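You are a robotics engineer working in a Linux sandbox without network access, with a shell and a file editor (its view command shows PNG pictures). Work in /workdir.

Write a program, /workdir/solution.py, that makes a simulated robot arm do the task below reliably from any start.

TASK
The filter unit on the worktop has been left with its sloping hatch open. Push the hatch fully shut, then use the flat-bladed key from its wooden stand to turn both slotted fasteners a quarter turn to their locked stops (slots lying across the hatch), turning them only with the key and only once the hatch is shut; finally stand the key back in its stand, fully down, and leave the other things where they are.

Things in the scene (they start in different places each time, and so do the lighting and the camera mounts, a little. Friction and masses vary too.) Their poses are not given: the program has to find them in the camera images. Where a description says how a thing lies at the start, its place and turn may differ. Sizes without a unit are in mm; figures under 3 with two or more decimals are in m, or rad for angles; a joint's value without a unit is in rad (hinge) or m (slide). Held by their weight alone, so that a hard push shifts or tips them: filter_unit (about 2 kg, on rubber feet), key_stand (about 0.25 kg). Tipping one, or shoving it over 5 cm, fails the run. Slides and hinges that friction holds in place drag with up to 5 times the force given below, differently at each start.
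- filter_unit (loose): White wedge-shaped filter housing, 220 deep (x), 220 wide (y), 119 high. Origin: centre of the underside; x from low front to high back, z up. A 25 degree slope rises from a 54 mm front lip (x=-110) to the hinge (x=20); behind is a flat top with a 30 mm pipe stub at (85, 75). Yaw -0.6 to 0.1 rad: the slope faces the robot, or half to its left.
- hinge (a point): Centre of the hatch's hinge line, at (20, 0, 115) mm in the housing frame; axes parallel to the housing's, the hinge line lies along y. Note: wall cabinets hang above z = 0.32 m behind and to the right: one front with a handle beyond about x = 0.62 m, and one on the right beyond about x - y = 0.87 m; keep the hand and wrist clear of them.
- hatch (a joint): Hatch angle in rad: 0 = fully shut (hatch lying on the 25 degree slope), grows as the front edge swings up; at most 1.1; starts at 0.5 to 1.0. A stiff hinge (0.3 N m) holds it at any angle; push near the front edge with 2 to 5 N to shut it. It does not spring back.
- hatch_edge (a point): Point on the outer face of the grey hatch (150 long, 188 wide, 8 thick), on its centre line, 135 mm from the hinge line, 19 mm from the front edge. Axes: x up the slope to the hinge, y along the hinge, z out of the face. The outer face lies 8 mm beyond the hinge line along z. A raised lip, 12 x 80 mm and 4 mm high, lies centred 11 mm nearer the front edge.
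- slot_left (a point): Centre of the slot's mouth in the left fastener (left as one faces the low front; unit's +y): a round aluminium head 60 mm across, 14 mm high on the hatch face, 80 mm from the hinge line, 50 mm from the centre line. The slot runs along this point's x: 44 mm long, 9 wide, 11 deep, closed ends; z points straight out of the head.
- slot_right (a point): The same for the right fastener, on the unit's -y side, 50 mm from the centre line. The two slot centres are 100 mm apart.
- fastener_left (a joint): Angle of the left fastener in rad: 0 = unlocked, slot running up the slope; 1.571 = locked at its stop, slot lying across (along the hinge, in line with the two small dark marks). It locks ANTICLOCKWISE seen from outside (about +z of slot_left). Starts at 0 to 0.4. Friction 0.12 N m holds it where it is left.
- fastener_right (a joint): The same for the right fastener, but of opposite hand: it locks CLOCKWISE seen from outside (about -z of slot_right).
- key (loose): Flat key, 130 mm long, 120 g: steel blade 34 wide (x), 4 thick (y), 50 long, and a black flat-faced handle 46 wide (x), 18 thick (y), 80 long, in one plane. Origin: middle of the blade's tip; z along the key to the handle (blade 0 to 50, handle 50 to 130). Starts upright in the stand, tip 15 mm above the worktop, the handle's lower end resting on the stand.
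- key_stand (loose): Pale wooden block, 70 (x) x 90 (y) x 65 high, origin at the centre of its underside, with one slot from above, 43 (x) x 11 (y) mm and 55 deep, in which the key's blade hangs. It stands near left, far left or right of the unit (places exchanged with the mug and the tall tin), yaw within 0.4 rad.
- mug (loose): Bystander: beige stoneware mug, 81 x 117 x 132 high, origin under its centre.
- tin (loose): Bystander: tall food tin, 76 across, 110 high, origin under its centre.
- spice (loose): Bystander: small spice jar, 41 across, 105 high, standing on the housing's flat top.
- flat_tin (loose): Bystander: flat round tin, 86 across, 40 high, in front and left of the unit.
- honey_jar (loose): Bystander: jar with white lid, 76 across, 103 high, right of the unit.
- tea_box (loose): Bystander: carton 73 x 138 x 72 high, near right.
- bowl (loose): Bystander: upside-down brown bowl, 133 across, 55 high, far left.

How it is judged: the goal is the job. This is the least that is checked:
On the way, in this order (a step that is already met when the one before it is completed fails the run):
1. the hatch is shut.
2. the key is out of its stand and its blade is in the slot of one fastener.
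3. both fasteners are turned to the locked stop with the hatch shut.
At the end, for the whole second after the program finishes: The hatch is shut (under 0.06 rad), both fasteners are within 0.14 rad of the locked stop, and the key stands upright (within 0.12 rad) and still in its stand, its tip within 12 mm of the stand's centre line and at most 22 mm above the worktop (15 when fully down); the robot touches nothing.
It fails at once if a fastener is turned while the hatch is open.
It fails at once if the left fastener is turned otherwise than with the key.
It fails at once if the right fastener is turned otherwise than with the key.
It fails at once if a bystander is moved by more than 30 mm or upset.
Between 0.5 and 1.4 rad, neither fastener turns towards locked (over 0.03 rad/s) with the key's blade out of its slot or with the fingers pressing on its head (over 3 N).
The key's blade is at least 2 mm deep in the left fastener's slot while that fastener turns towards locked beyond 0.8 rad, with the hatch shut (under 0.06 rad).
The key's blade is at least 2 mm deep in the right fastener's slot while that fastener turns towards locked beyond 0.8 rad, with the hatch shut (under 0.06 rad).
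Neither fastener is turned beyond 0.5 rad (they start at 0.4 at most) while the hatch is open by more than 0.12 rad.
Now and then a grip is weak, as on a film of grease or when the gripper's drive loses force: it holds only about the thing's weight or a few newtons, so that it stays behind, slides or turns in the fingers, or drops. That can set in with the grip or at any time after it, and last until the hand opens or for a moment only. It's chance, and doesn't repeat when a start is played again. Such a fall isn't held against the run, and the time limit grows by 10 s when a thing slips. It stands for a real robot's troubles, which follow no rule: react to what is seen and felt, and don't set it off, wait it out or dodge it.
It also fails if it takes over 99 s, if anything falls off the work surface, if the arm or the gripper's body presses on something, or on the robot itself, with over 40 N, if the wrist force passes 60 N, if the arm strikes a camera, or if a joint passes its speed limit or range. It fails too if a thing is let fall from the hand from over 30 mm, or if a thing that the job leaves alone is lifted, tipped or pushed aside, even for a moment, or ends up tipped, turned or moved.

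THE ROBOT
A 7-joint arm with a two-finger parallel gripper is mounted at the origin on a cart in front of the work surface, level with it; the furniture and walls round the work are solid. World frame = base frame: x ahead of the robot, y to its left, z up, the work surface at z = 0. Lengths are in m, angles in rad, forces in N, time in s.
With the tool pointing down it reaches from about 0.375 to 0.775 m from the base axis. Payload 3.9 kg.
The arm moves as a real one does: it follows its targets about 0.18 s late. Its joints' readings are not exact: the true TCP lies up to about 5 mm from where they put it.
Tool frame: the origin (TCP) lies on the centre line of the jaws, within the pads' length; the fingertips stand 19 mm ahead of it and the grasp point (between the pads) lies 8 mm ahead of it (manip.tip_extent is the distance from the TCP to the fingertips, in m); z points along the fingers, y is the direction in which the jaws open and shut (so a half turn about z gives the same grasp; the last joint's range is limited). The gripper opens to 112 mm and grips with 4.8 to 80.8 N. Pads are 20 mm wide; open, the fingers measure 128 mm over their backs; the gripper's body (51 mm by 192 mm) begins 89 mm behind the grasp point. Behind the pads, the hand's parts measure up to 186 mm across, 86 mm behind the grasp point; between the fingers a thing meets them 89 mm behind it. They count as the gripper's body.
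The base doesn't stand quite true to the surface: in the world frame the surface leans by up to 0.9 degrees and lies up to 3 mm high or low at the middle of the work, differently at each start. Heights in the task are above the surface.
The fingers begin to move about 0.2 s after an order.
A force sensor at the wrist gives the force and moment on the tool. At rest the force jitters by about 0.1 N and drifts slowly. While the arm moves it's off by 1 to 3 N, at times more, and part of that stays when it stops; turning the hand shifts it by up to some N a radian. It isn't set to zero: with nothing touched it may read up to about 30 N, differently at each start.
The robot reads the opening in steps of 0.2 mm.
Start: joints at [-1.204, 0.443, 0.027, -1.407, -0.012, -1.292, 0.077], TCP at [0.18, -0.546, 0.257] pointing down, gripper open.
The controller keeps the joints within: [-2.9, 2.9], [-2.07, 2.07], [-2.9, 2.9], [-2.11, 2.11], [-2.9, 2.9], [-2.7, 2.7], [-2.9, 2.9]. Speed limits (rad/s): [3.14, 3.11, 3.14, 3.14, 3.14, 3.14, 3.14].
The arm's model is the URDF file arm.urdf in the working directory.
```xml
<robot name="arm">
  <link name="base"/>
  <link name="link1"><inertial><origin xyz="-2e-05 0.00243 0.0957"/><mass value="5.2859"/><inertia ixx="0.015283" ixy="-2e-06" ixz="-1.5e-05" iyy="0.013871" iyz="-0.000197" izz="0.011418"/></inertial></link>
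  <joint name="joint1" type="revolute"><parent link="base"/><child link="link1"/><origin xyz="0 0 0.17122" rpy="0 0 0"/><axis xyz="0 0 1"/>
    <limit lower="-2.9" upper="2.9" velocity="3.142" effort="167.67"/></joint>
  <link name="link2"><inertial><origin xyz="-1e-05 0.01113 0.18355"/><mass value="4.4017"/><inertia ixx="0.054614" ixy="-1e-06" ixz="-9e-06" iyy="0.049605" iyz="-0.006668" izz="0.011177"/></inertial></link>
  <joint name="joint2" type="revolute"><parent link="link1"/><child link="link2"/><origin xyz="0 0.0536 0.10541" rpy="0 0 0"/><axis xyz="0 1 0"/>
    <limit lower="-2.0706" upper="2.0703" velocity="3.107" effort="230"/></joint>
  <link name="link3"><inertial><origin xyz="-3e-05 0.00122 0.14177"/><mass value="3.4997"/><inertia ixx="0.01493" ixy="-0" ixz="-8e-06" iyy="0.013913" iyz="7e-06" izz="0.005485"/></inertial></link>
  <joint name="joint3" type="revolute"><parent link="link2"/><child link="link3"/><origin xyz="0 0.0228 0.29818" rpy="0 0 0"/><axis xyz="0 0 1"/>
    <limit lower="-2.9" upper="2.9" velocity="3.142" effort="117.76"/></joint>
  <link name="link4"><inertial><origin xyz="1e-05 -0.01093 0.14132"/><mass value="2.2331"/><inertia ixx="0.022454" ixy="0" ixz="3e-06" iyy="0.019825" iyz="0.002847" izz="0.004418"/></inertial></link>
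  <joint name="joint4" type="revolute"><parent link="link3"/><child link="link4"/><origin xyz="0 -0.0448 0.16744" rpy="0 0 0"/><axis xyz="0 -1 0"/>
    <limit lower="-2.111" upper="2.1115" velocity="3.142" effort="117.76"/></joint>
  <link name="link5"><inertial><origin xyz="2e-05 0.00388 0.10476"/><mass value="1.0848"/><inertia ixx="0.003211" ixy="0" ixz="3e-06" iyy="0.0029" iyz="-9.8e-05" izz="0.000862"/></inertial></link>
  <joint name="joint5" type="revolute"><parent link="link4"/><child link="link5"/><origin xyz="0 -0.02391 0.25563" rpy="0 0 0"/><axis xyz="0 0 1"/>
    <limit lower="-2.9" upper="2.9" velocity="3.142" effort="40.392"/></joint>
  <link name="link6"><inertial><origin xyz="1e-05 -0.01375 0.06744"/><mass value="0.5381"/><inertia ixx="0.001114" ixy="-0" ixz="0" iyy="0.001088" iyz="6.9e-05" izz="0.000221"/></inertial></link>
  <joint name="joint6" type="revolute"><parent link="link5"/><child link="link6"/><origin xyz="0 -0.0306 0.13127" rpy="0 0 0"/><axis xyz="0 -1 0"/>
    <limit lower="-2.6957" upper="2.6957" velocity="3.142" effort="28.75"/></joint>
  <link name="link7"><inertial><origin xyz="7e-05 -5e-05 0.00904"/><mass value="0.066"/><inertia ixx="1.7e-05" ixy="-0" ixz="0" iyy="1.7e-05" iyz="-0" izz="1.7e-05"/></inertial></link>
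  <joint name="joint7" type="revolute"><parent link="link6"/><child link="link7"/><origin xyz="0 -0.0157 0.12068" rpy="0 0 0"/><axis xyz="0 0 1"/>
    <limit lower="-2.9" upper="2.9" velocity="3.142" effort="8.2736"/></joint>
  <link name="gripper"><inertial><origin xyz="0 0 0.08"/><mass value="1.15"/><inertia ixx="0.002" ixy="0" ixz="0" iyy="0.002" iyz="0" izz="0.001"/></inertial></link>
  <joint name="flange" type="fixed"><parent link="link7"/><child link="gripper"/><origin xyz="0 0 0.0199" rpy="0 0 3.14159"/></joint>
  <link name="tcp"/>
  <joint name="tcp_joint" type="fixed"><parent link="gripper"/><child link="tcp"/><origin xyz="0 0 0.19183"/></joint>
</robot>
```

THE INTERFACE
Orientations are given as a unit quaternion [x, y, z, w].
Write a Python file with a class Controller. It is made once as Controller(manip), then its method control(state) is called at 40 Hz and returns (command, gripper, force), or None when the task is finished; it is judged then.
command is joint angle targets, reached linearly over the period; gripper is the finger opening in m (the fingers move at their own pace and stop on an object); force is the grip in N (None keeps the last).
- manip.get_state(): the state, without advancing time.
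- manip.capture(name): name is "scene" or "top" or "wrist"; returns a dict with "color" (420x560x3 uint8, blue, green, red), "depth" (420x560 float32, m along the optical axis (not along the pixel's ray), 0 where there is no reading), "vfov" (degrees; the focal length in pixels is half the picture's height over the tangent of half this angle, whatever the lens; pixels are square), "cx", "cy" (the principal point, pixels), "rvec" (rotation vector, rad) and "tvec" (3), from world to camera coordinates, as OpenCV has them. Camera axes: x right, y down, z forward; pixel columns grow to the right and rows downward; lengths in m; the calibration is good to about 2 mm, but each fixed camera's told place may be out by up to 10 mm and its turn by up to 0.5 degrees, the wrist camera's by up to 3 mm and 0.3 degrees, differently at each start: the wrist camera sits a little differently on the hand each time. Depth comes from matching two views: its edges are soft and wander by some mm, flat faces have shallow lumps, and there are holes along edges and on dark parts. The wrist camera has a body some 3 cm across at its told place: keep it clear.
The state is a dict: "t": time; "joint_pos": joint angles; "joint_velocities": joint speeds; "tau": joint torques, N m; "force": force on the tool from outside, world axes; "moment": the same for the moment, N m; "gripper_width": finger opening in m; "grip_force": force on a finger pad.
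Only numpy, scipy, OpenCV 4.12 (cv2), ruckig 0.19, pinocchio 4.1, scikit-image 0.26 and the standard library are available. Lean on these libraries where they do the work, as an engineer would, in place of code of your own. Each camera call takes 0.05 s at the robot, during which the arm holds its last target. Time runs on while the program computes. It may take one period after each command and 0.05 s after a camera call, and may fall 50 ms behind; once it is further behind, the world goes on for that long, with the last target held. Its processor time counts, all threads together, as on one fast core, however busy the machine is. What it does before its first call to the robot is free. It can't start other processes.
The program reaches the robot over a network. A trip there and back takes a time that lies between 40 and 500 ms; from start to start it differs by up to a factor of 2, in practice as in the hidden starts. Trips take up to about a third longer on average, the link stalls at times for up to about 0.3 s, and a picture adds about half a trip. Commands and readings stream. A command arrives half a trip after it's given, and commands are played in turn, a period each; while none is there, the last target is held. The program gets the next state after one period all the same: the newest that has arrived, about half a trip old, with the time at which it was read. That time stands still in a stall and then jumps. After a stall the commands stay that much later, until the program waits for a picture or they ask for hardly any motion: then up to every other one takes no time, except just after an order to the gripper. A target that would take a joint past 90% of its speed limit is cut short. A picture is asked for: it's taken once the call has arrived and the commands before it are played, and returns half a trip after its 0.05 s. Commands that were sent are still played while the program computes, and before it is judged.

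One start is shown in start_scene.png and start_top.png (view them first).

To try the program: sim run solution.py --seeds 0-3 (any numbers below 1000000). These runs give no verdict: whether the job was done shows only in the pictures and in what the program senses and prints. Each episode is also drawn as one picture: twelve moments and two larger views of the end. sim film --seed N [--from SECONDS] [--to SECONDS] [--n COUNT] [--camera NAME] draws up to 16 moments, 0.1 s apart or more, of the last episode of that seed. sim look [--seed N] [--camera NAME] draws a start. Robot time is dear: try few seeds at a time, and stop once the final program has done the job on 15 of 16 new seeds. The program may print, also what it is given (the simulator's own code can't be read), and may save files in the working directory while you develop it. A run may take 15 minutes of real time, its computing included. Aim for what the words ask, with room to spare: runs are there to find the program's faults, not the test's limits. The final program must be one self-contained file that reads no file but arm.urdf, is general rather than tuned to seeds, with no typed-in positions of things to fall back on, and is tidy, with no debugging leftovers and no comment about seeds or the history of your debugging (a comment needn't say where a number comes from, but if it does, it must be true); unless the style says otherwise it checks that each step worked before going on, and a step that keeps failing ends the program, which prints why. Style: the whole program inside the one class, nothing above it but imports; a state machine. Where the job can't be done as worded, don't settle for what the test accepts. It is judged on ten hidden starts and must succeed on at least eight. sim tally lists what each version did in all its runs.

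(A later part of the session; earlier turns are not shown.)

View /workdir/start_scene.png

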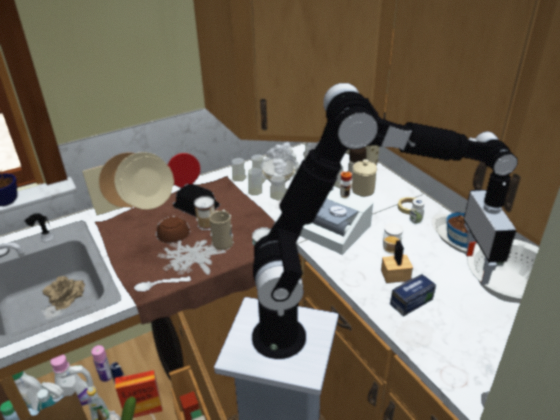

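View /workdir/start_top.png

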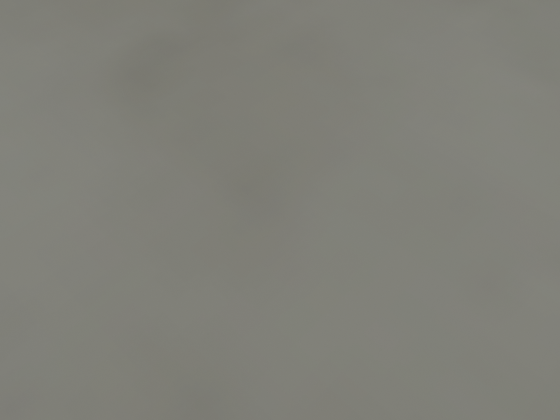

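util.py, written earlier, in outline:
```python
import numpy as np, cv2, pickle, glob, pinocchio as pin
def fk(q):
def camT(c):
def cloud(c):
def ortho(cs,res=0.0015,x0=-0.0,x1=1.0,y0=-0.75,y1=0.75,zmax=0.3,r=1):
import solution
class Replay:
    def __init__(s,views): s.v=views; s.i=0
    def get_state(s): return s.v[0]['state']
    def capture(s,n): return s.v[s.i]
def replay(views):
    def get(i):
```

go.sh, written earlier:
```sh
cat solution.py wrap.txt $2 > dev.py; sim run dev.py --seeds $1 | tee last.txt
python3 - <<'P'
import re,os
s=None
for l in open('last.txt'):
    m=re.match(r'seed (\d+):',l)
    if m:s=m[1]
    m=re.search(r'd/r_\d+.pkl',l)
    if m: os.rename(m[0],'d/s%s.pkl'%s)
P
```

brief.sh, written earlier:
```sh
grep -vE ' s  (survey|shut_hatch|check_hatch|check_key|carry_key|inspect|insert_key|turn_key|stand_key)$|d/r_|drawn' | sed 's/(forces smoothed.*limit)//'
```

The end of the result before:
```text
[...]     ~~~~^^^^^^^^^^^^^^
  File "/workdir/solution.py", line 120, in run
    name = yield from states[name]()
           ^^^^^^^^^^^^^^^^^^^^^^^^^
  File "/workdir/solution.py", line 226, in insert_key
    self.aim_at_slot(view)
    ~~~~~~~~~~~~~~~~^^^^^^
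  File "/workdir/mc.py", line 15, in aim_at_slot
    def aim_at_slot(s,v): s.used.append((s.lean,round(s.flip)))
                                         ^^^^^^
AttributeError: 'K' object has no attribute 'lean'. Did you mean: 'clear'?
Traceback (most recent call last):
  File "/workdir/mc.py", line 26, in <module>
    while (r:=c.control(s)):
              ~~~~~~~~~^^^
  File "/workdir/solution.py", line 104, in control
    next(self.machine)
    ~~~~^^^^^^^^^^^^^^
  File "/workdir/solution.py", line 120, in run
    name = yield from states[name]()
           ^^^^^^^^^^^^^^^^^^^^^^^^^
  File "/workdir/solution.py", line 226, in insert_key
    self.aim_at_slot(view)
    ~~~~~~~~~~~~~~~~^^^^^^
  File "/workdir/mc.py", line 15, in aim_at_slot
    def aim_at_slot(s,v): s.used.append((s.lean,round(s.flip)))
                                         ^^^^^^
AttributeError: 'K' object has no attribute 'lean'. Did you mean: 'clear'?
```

```bash
cd /workdir; sed -i "s/s.lean,/s.tilt,/" mc.py; for i in 1 2 3; do OMP_NUM_THREADS=1 python3 mc.py $i > mc$i.txt 2>&1 & done; wait; cat mc?.txt | sed 's/: hatch shut.*stand / /' | cut -c1-150
```

```text
[ 0.57  0.09 -0.76] [ 0.47 -0.31] 0.27 done 0.011 take_key
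[ 0.54 -0.05 -0.77] [ 0.46 -0.35] -0.3 done 0.008 take_key
[ 0.61 -0.15 -0.07] [ 0.44 -0.37] 0.1 done 0.011 take_key
[ 0.55  0.03 -0.25] [ 0.47 -0.33] -0.52 done 0.01 take_key
[ 0.63 -0.16 -0.78] [0.34 0.25] -0.56 giving up in insert_key: the left fastener is out of the arm's reach 0.004 shut_hatch
[ 0.64 -0.17 -0.53] [ 0.33 -0.4 ] 0.31 done 0.004 check_hatch
[ 0.63  0.01 -0.74] [ 0.39 -0.24] 0.46 done 0.011 inspect
[ 0.62 -0.1   0.09] [ 0.47 -0.33] -0.56 done 0.011 check_key
[ 0.58 -0.07 -0.78] [ 0.5  -0.32] 0.33 done 0.012 take_key
[ 0.6   0.02 -0.71] [ 0.38 -0.39] -0.52 done 0.005 stand_key
[ 0.64  0.06 -0.89] [0.5  0.35] 0.22 giving up in insert_key: the left fastener is out of the arm's reach 0.015 shut_hatch
[ 0.62 -0.09 -0.86] [ 0.42 -0.16] 0.05 giving up in insert_key: the left fastener is out of the arm's reach 0.009 shut_hatch
[ 0.6  -0.04 -0.23] [ 0.37 -0.41] 0.39 done 0.007 take_key
[ 0.56  0.09 -0.15] [ 0.5  -0.32] -0.19 done 0.012 take_key
Counter({(0, 0): 152, 'done': 87, (0.06, 0): 10, (0, 3): 8, 'givi': 3, (-0.06, 0): 2, (-0.12, 0): 1, (0.06, 3): 1})
[ 0.58  0.04 -0.49] [ 0.43 -0.39] 0.08 done 0.011 take_key
[ 0.49 -0.09 -0.89] [ 0.5 -0.3] -0.59 done 0.012 take_key
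[ 0.64 -0.1  -0.3 ] [ 0.35 -0.33] -0.33 done 0.004 shut_hatch
[ 0.6  -0.11 -0.79] [ 0.43 -0.37] 0.25 done 0.011 check_key
[ 0.51 -0.13 -0.48] [ 0.4  -0.39] 0.18 done 0.008 take_key
[ 0.62  0.04 -0.88] [0.48 0.39] 0.2 giving up in insert_key: the left fastener is out of the arm's reach 0.008 carry_key
[ 0.62  0.   -0.75] [0.51 0.38] -0.39 done 0.004 inspect
[ 0.52 -0.13 -0.22] [ 0.42 -0.35] -0.43 done 0.004 take_key
[ 0.62  0.08 -0.9 ] [0.4  0.27] 0.46 giving up in insert_key: the left fastener is out of the arm's reach 0.009 shut_hatch
[ 0.51 -0.02 -0.41] [ 0.46 -0.33] -0.59 done 0.009 take_key
[ 0.63 -0.01 -0.72] [0.35 0.25] -0.22 done 0.008 inspect
[ 0.63 -0.05 -0.71] [ 0.47 -0.19] -0.19 done 0.008 inspect
[ 0.64 -0.12 -0.43] [ 0.46 -0.37] 0.48 done 0.017 take_key
[ 0.63 -0.06  0.06] [ 0.46 -0.17] -0.18 done 0.005 shut_hatch
[ 0.62  0.02 -0.9 ] [ 0.39 -0.4 ] 0.27 giving up in insert_key: the left fastener is out of the arm's reach 0.011 take_key
Counter({(0, 0): 153, 'done': 87, (0.06, 0): 9, (0, 3): 8, 'givi': 3, (-0.12, 0): 2, (-0.06, 0): 1, (0.12, 0): 1})
[ 0.57  0.06 -0.26] [ 0.48 -0.32] 0.13 done 0.01 check_key
[ 0.49  0.01 -0.57] [ 0.49 -0.28] -0.37 done 0.004 take_key
[ 0.51 -0.04 -0.33] [ 0.47 -0.36] 0.26 done 0.017 check_key
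[ 0.55 -0.04 -0.45] [ 0.47 -0.33] -0.04 done 0.005 take_key
[ 0.55 -0.03 -0.74] [ 0.43 -0.39] -0.16 done 0.013 take_key
[ 0.61  0.06 -0.75] [ 0.42 -0.35] -0.53 done 0.005 take_key
[ 0.64 -0.12 -0.77] [0.4  0.28] -0.57 giving up in insert_key: the left fastener is out of the arm's reach 0.007 carry_key
[ 0.5   0.07 -0.43] [ 0.35 -0.17] -0.51 giving up in check_key: the arm cannot reach [ 0.268 -0.137  0.2  ] -0.003 survey
[ 0.64  0.06 -0.57] [ 0.36 -0.37] 0.21 done 0.006 inspect
[ 0.64 -0.08 -0.78] [ 0.49 -0.3 ] -0.45 giving up in insert_key: the left fastener is out of the arm's reach 0.013 shut_hatch
[ 0.63 -0.15 -0.54] [0.35 0.31] 0.27 done 0.006 shut_hatch
[ 0.63 -0.06 -0.61] [ 0.43 -0.31] -0.42 done 0.005 inspect
[ 0.5   0.04 -0.49] [ 0.39 -0.42] -0.23 done 0.006 take_key
[ 0.63 -0.05 -0.71] [0.32 0.25] -0.14 done 0.007 inspect
[ 0.56  0.09 -0.54] [ 0.46 -0.37] -0.49 done 0.022 take_key
[ 0.57 -0.06 -0.13] [ 0.38 -0.41] -0.32 done 0.005 check_key
Counter({(0, 0): 143, 'done': 87, (0.06, 0): 12, (0, 3): 9, (-0.06, 0): 4, 'givi': 3, (0.06, 3): 2, (-0.12, 0): 2, (0.12, 0): 2})
```

```bash
cd /workdir; cat > inj1.txt <<'E'
    def withdraw_key(s):
        if not hasattr(s,'_f'+s.side): setattr(s,'_f'+s.side,1); s.loose=True
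        return (yield from super().withdraw_key())
    def reach(s,paths,*a):
        if s._name=='insert_key' and ((s.side=='left' and s.flip==0) or (s.side=='right' and s.tilt<.1)): return None
        return super().reach(paths,*a)
E
bash go.sh 42 | bash brief.sh; bash go.sh 47 inj1.txt; python3 show.py 47
```

View /workdir/m2.png

```text
seed 42: ran (61.69 s, 0.09 s of it while the program computed)
  peaks : {'wrist_N': 16.36, 'joint_speed': 0.49}
  printed:
      3.8 s    hatch at 0.988 rad, fasteners at 0.26 and 0.19 rad
     11.5 s    hatch at 0.001 rad, fasteners at 0.24 and 0.18 rad
     14.0 s  take_key
     17.2 s    loose grip: 70 N, key shifted 4 mm
          grip [  1.8   0.  -90. ] [-0.    -0.016  0.   ] 70.0 0.017706
     21.1 s  take_key
     28.0 s    hatch at -0.001 rad, fasteners at 0.24 and 0.18 rad
     36.0 s  withdraw_key
     39.3 s    hatch at -0.000 rad, fasteners at 1.58 and 0.18 rad
     47.3 s  withdraw_key
     50.6 s    hatch at -0.000 rad, fasteners at 1.58 and 1.58 rad
     50.6 s  return_key
     60.1 s  done: hatch shut, both fasteners locked, key in its stand
1 run
seed 47: ran (70.92 s, 0.08 s of it while the program computed)
  peaks (forces smoothed over 0.04 s; joint_speed as a share of its limit): {'wrist_N': 20.77, 'joint_speed': 0.51}
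  printed:
      0.0 s  survey
      4.0 s    hatch at 0.846 rad, fasteners at 0.16 and 0.29 rad
      4.0 s  shut_hatch
     11.2 s  check_hatch
     12.4 s    hatch at -0.001 rad, fasteners at 0.15 and 0.30 rad
     12.4 s  check_key
     14.9 s  take_key
     19.7 s  carry_key
     22.2 s  inspect
     22.3 s    hatch at 0.000 rad, fasteners at 0.15 and 0.30 rad
     22.3 s  insert_key
     27.9 s  turn_key
     32.6 s  withdraw_key
     33.5 s  regrip_in_slot
     38.0 s  withdraw_key
     39.2 s  inspect
     41.4 s    hatch at -0.001 rad, fasteners at 1.58 and 0.29 rad
     41.4 s  insert_key
     45.0 s  turn_key
     49.5 s  withdraw_key
     50.4 s  regrip_in_slot
     55.1 s  withdraw_key
     56.4 s  inspect
     58.7 s    hatch at -0.001 rad, fasteners at 1.58 and 1.58 rad
     58.7 s  return_key
     62.6 s  stand_key
     68.0 s  check_key
     69.2 s  done: hatch shut, both fasteners locked, key in its stand
    d/r_18822453.pkl
seed 47 drawn, picture: /workdir/pics/film_18_47.png
1 run
```

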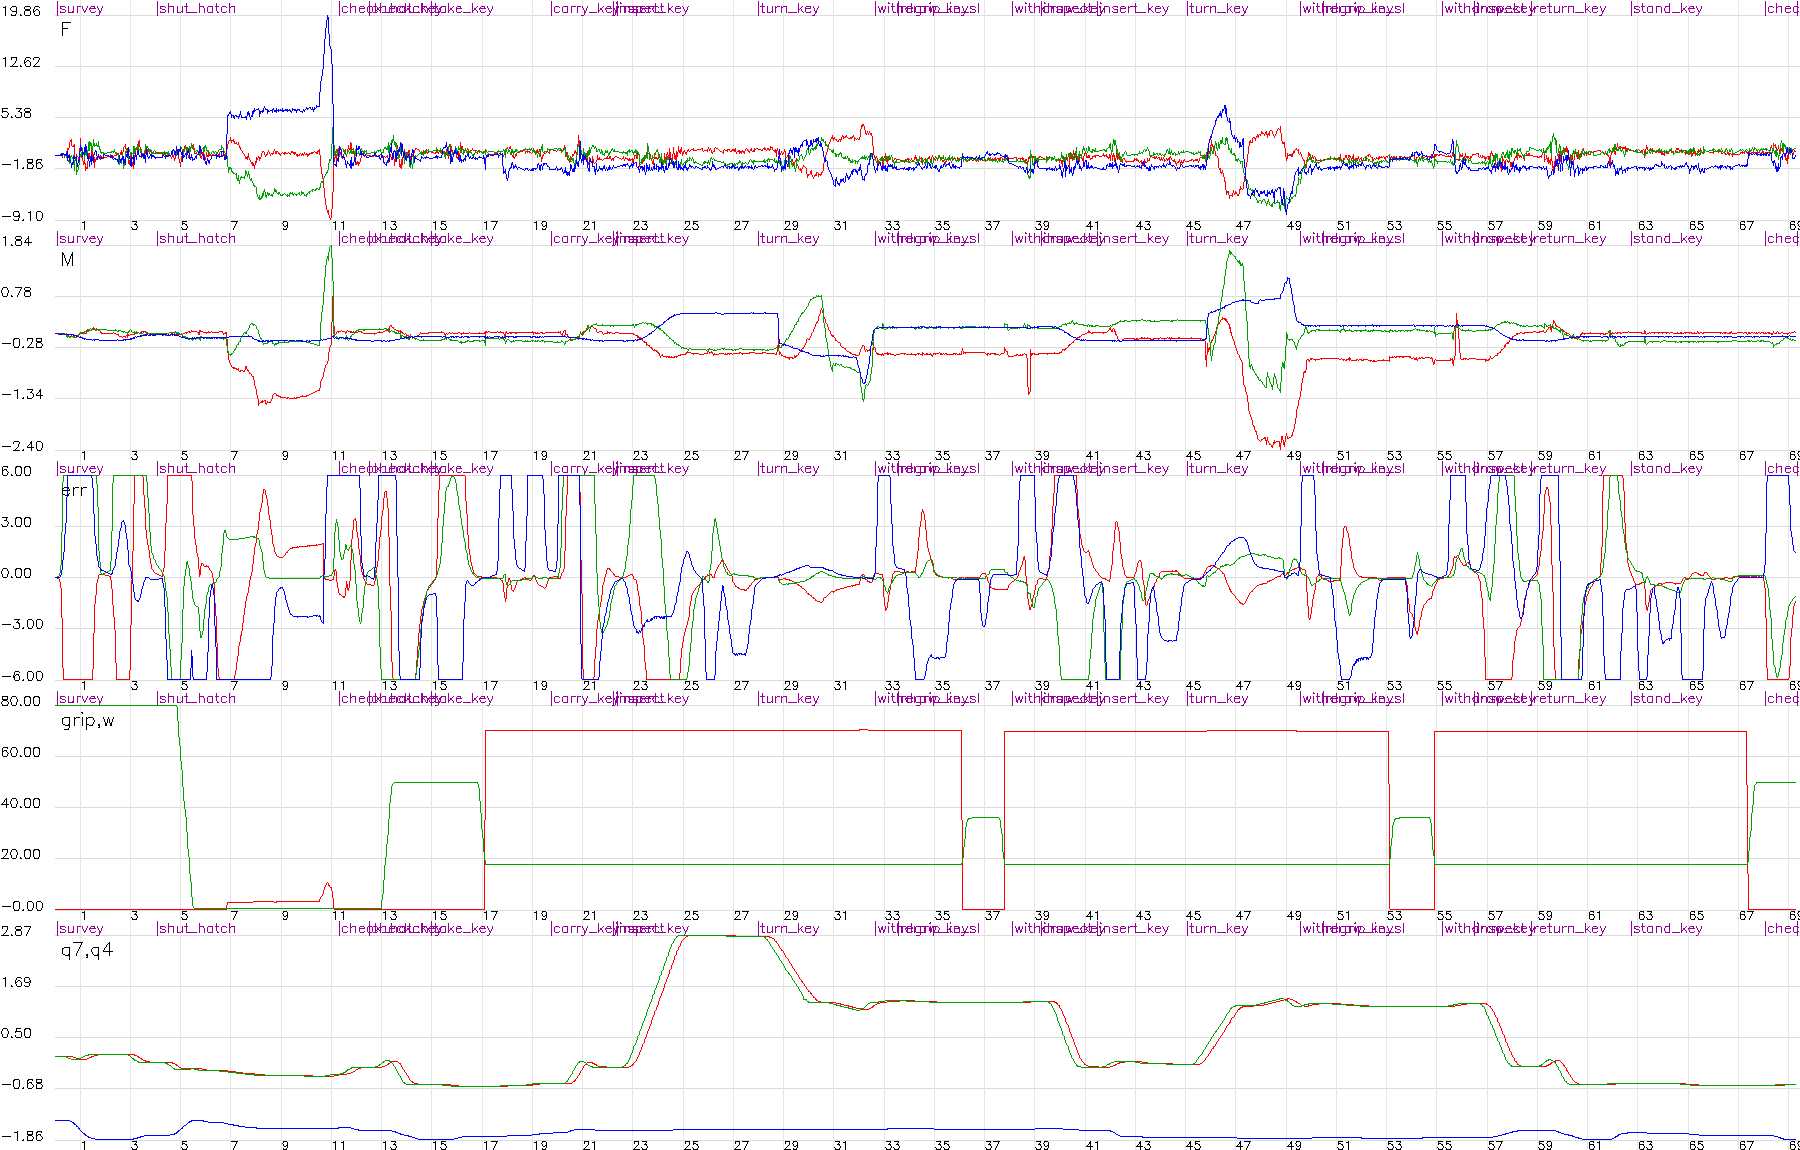

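```bash
cd /workdir; cat > mkinj.sh <<'E'
cat > inj2.txt <<F
    _ctl = control
    def control(s,st):
        if s._name=='$1' and not hasattr(s,'_t0'): s._t0=st['t']+$2
        r=s._ctl(st)
        if r and hasattr(s,'_t0') and 0<st['t']-s._t0<0.35: return r[0],0.024,r[2]
        return r
F
E
bash mkinj.sh carry_key 0.55; bash go.sh 43 inj2.txt | bash brief.sh;  bash mkinj.sh return_key 2.0; bash go.sh 28 inj2.txt | bash brief.sh; bash mkinj.sh carry_key 1.9; bash go.sh 45 inj2.txt | bash brief.sh; cat > drops.py <<'E'
from util import *
import sys
rows=[]
for s in sys.argv[1:]:
    d=pickle.load(open('d/s%s.pkl'%s,'rb')); i=[v['name'] for v in d['views']].index('find_key'); r=[v['color'] for v in d['views'][i:i+3]]
    rows.append(np.hstack(r+[r[0]*0]*(3-len(r))))
cv2.imwrite('m.png',np.vstack(rows))
E
python3 drops.py 43 28 45
```

View /workdir/m.png

```text
seed 43: ran (29.21 s)
  peaks : {'wrist_N': 19.98, 'joint_speed': 0.5}
  printed:
      3.9 s    hatch at 0.668 rad, fasteners at 0.38 and 0.40 rad
     11.2 s    hatch at -0.001 rad, fasteners at 0.38 and 0.39 rad
     14.2 s  take_key
     21.6 s    the key has slipped out of the fingers
     21.6 s  find_key
     27.7 s  giving up in find_key: the dropped key is nowhere to be seen lying flat
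1 run
seed 28: ran (52.43 s, 0.08 s of it while the program computed)
  peaks : {'wrist_N': 13.79, 'joint_speed': 0.49}
  printed:
      3.9 s    hatch at 0.521 rad, fasteners at 0.13 and 0.35 rad
     10.3 s    hatch at -0.002 rad, fasteners at 0.12 and 0.34 rad
     12.7 s  take_key
     19.7 s    hatch at -0.001 rad, fasteners at 0.12 and 0.34 rad
     27.7 s  withdraw_key
     30.7 s    hatch at -0.001 rad, fasteners at 1.58 and 0.34 rad
     38.6 s  withdraw_key
     41.8 s    hatch at -0.001 rad, fasteners at 1.58 and 1.58 rad
     41.8 s  return_key
     45.1 s    the key has slipped out of the fingers
     45.1 s  find_key
     50.8 s  giving up in find_key: the dropped key is nowhere to be seen lying flat
1 run
seed 45: ran (22.05 s)
  peaks : {'wrist_N': 17.09, 'joint_speed': 0.49}
  printed:
      4.0 s    hatch at 0.597 rad, fasteners at 0.02 and 0.38 rad
     10.7 s    hatch at -0.001 rad, fasteners at 0.02 and 0.37 rad
     13.4 s  take_key
     20.5 s    hatch at -0.000 rad, fasteners at 0.02 and 0.37 rad
     20.5 s  giving up in inspect: cannot see the key between the fingers
1 run
Traceback (most recent call last):
  File "/workdir/drops.py", line 5, in <module>
    d=pickle.load(open('d/s%s.pkl'%s,'rb')); i=[v['name'] for v in d['views']].index('find_key'); r=[v['color'] for v in d['views'][i:i+3]]
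                                               ~~~~~~~~~~~~~~~~~~~~~~~~~~~~~~~~~~~~~^^^^^^^^^^^^
ValueError: 'find_key' is not in list
```

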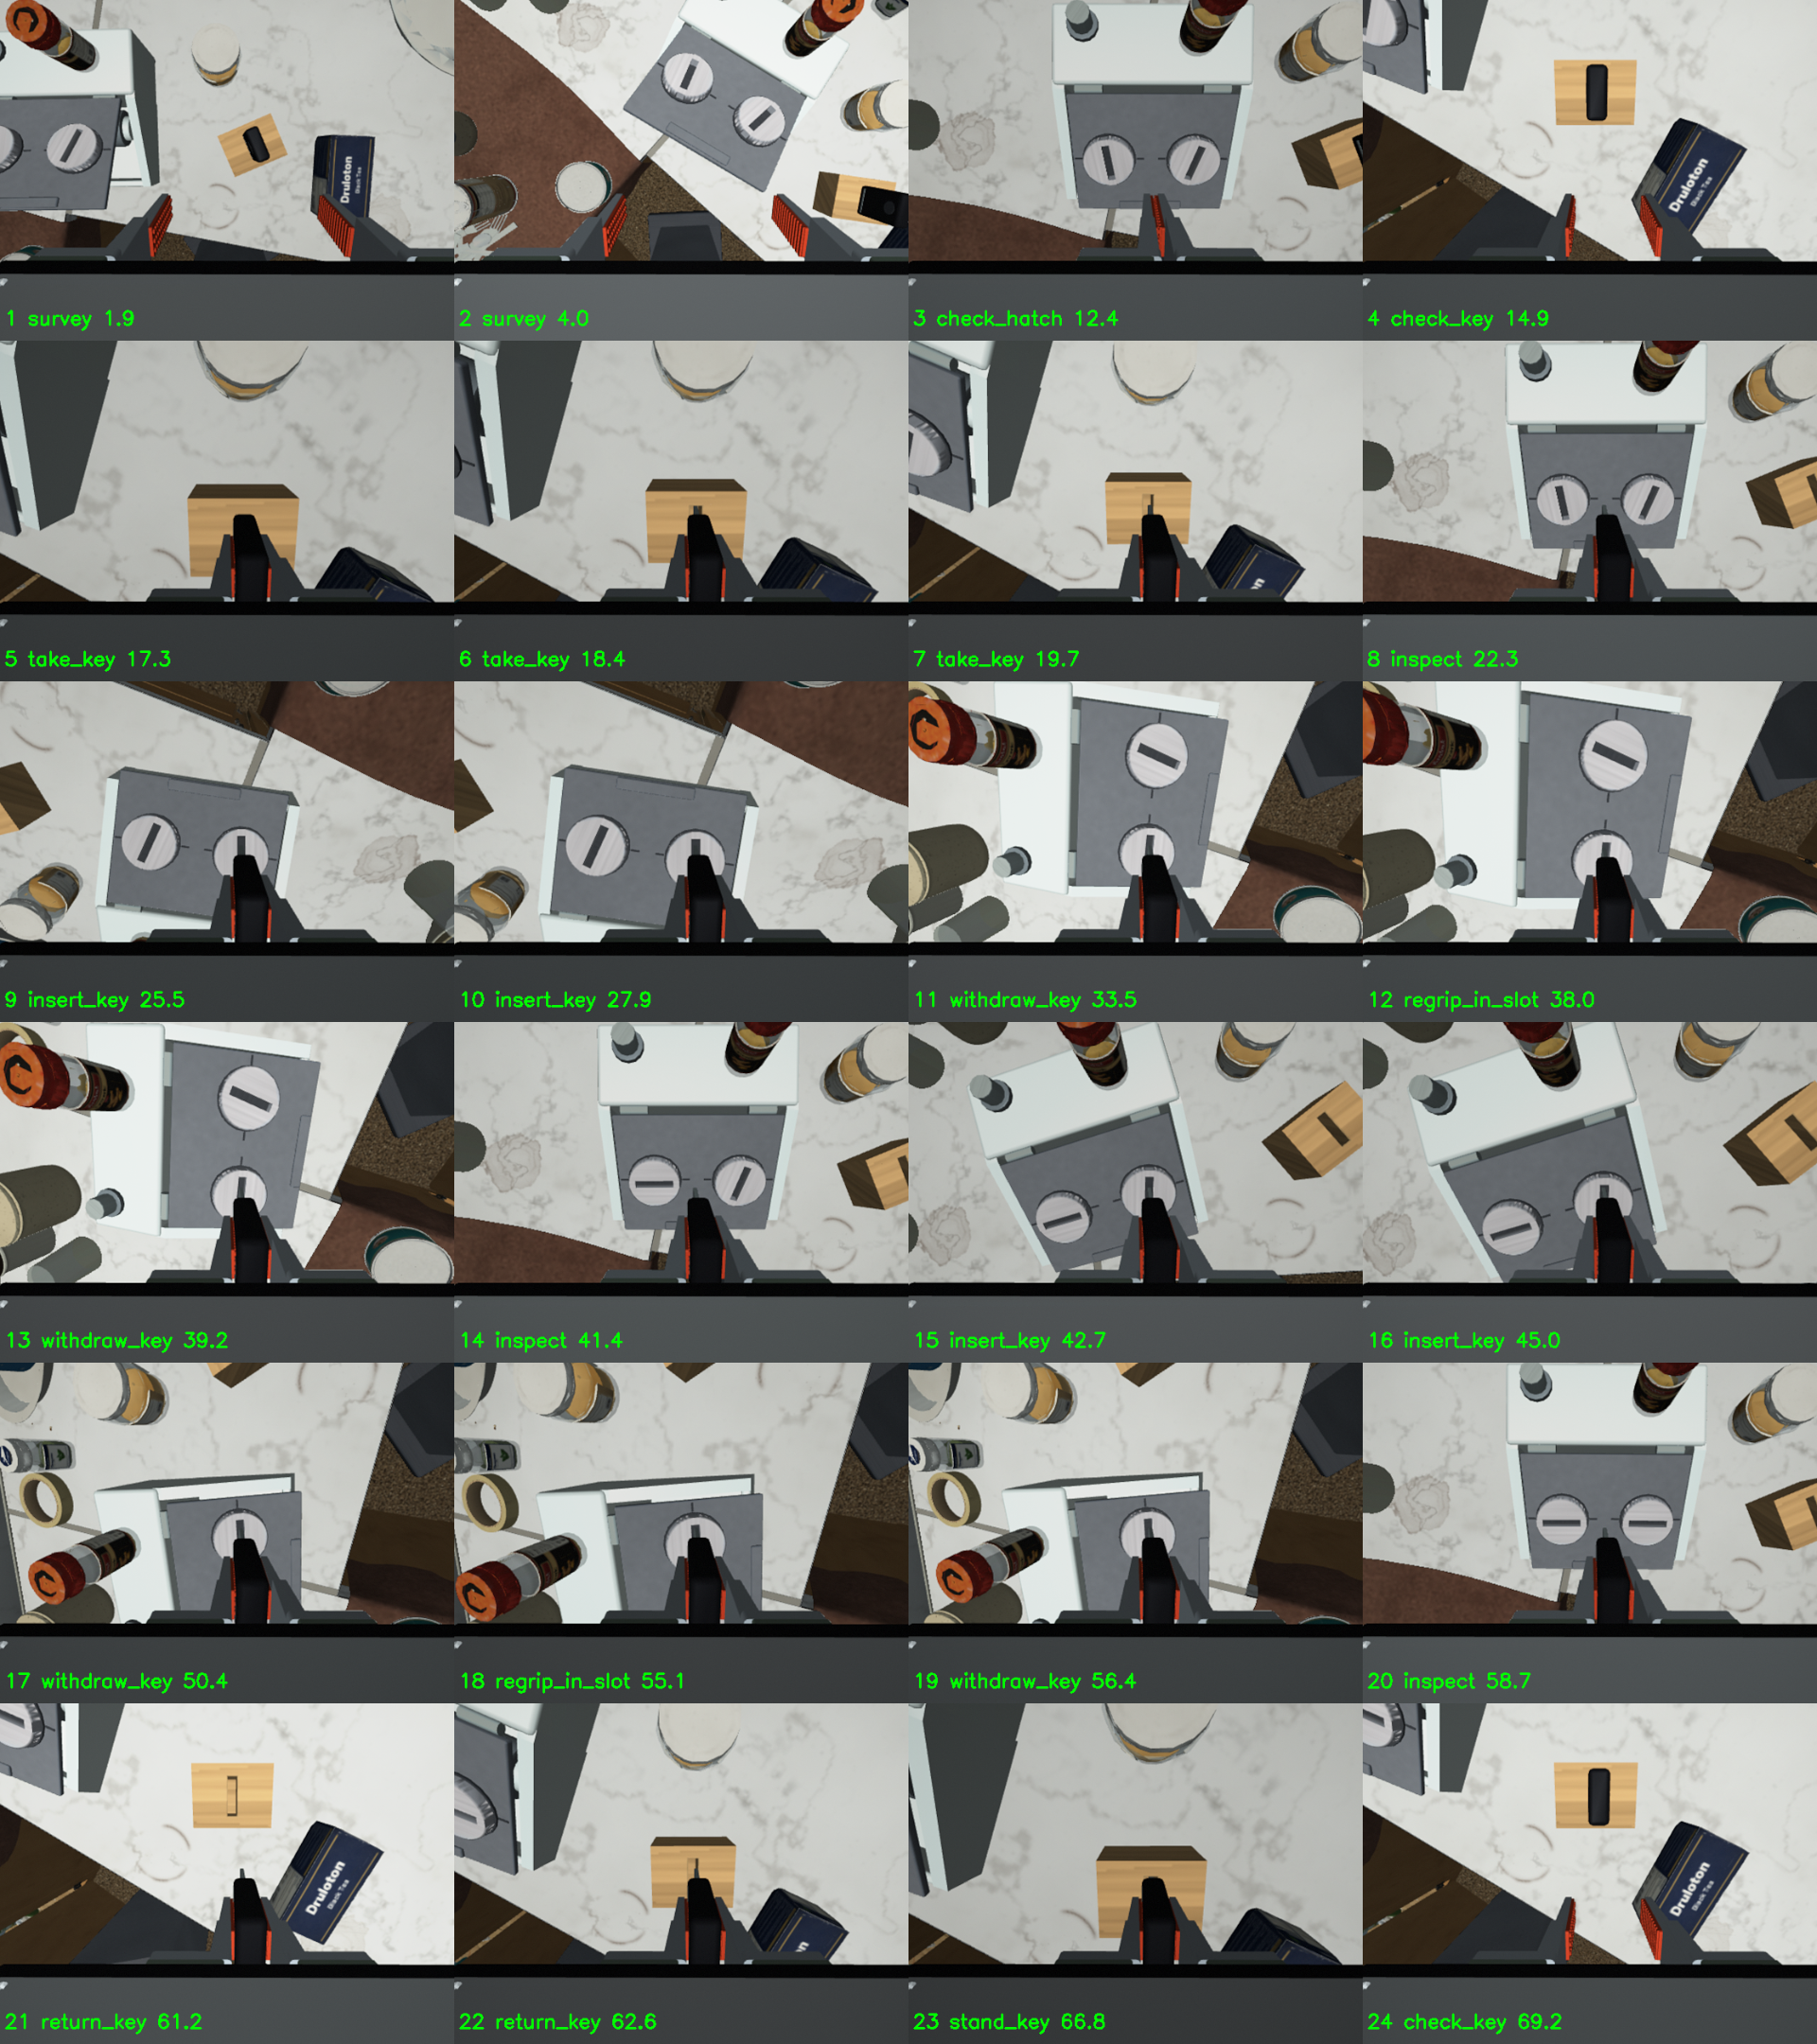

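```bash
cd /workdir; python3 drops.py 43 28; sim film --seed 45 --from 19.7 --to 22 --n 6 --camera wrist
```

View /workdir/m.png

```text
picture: /workdir/pics/part_1_45.png
```

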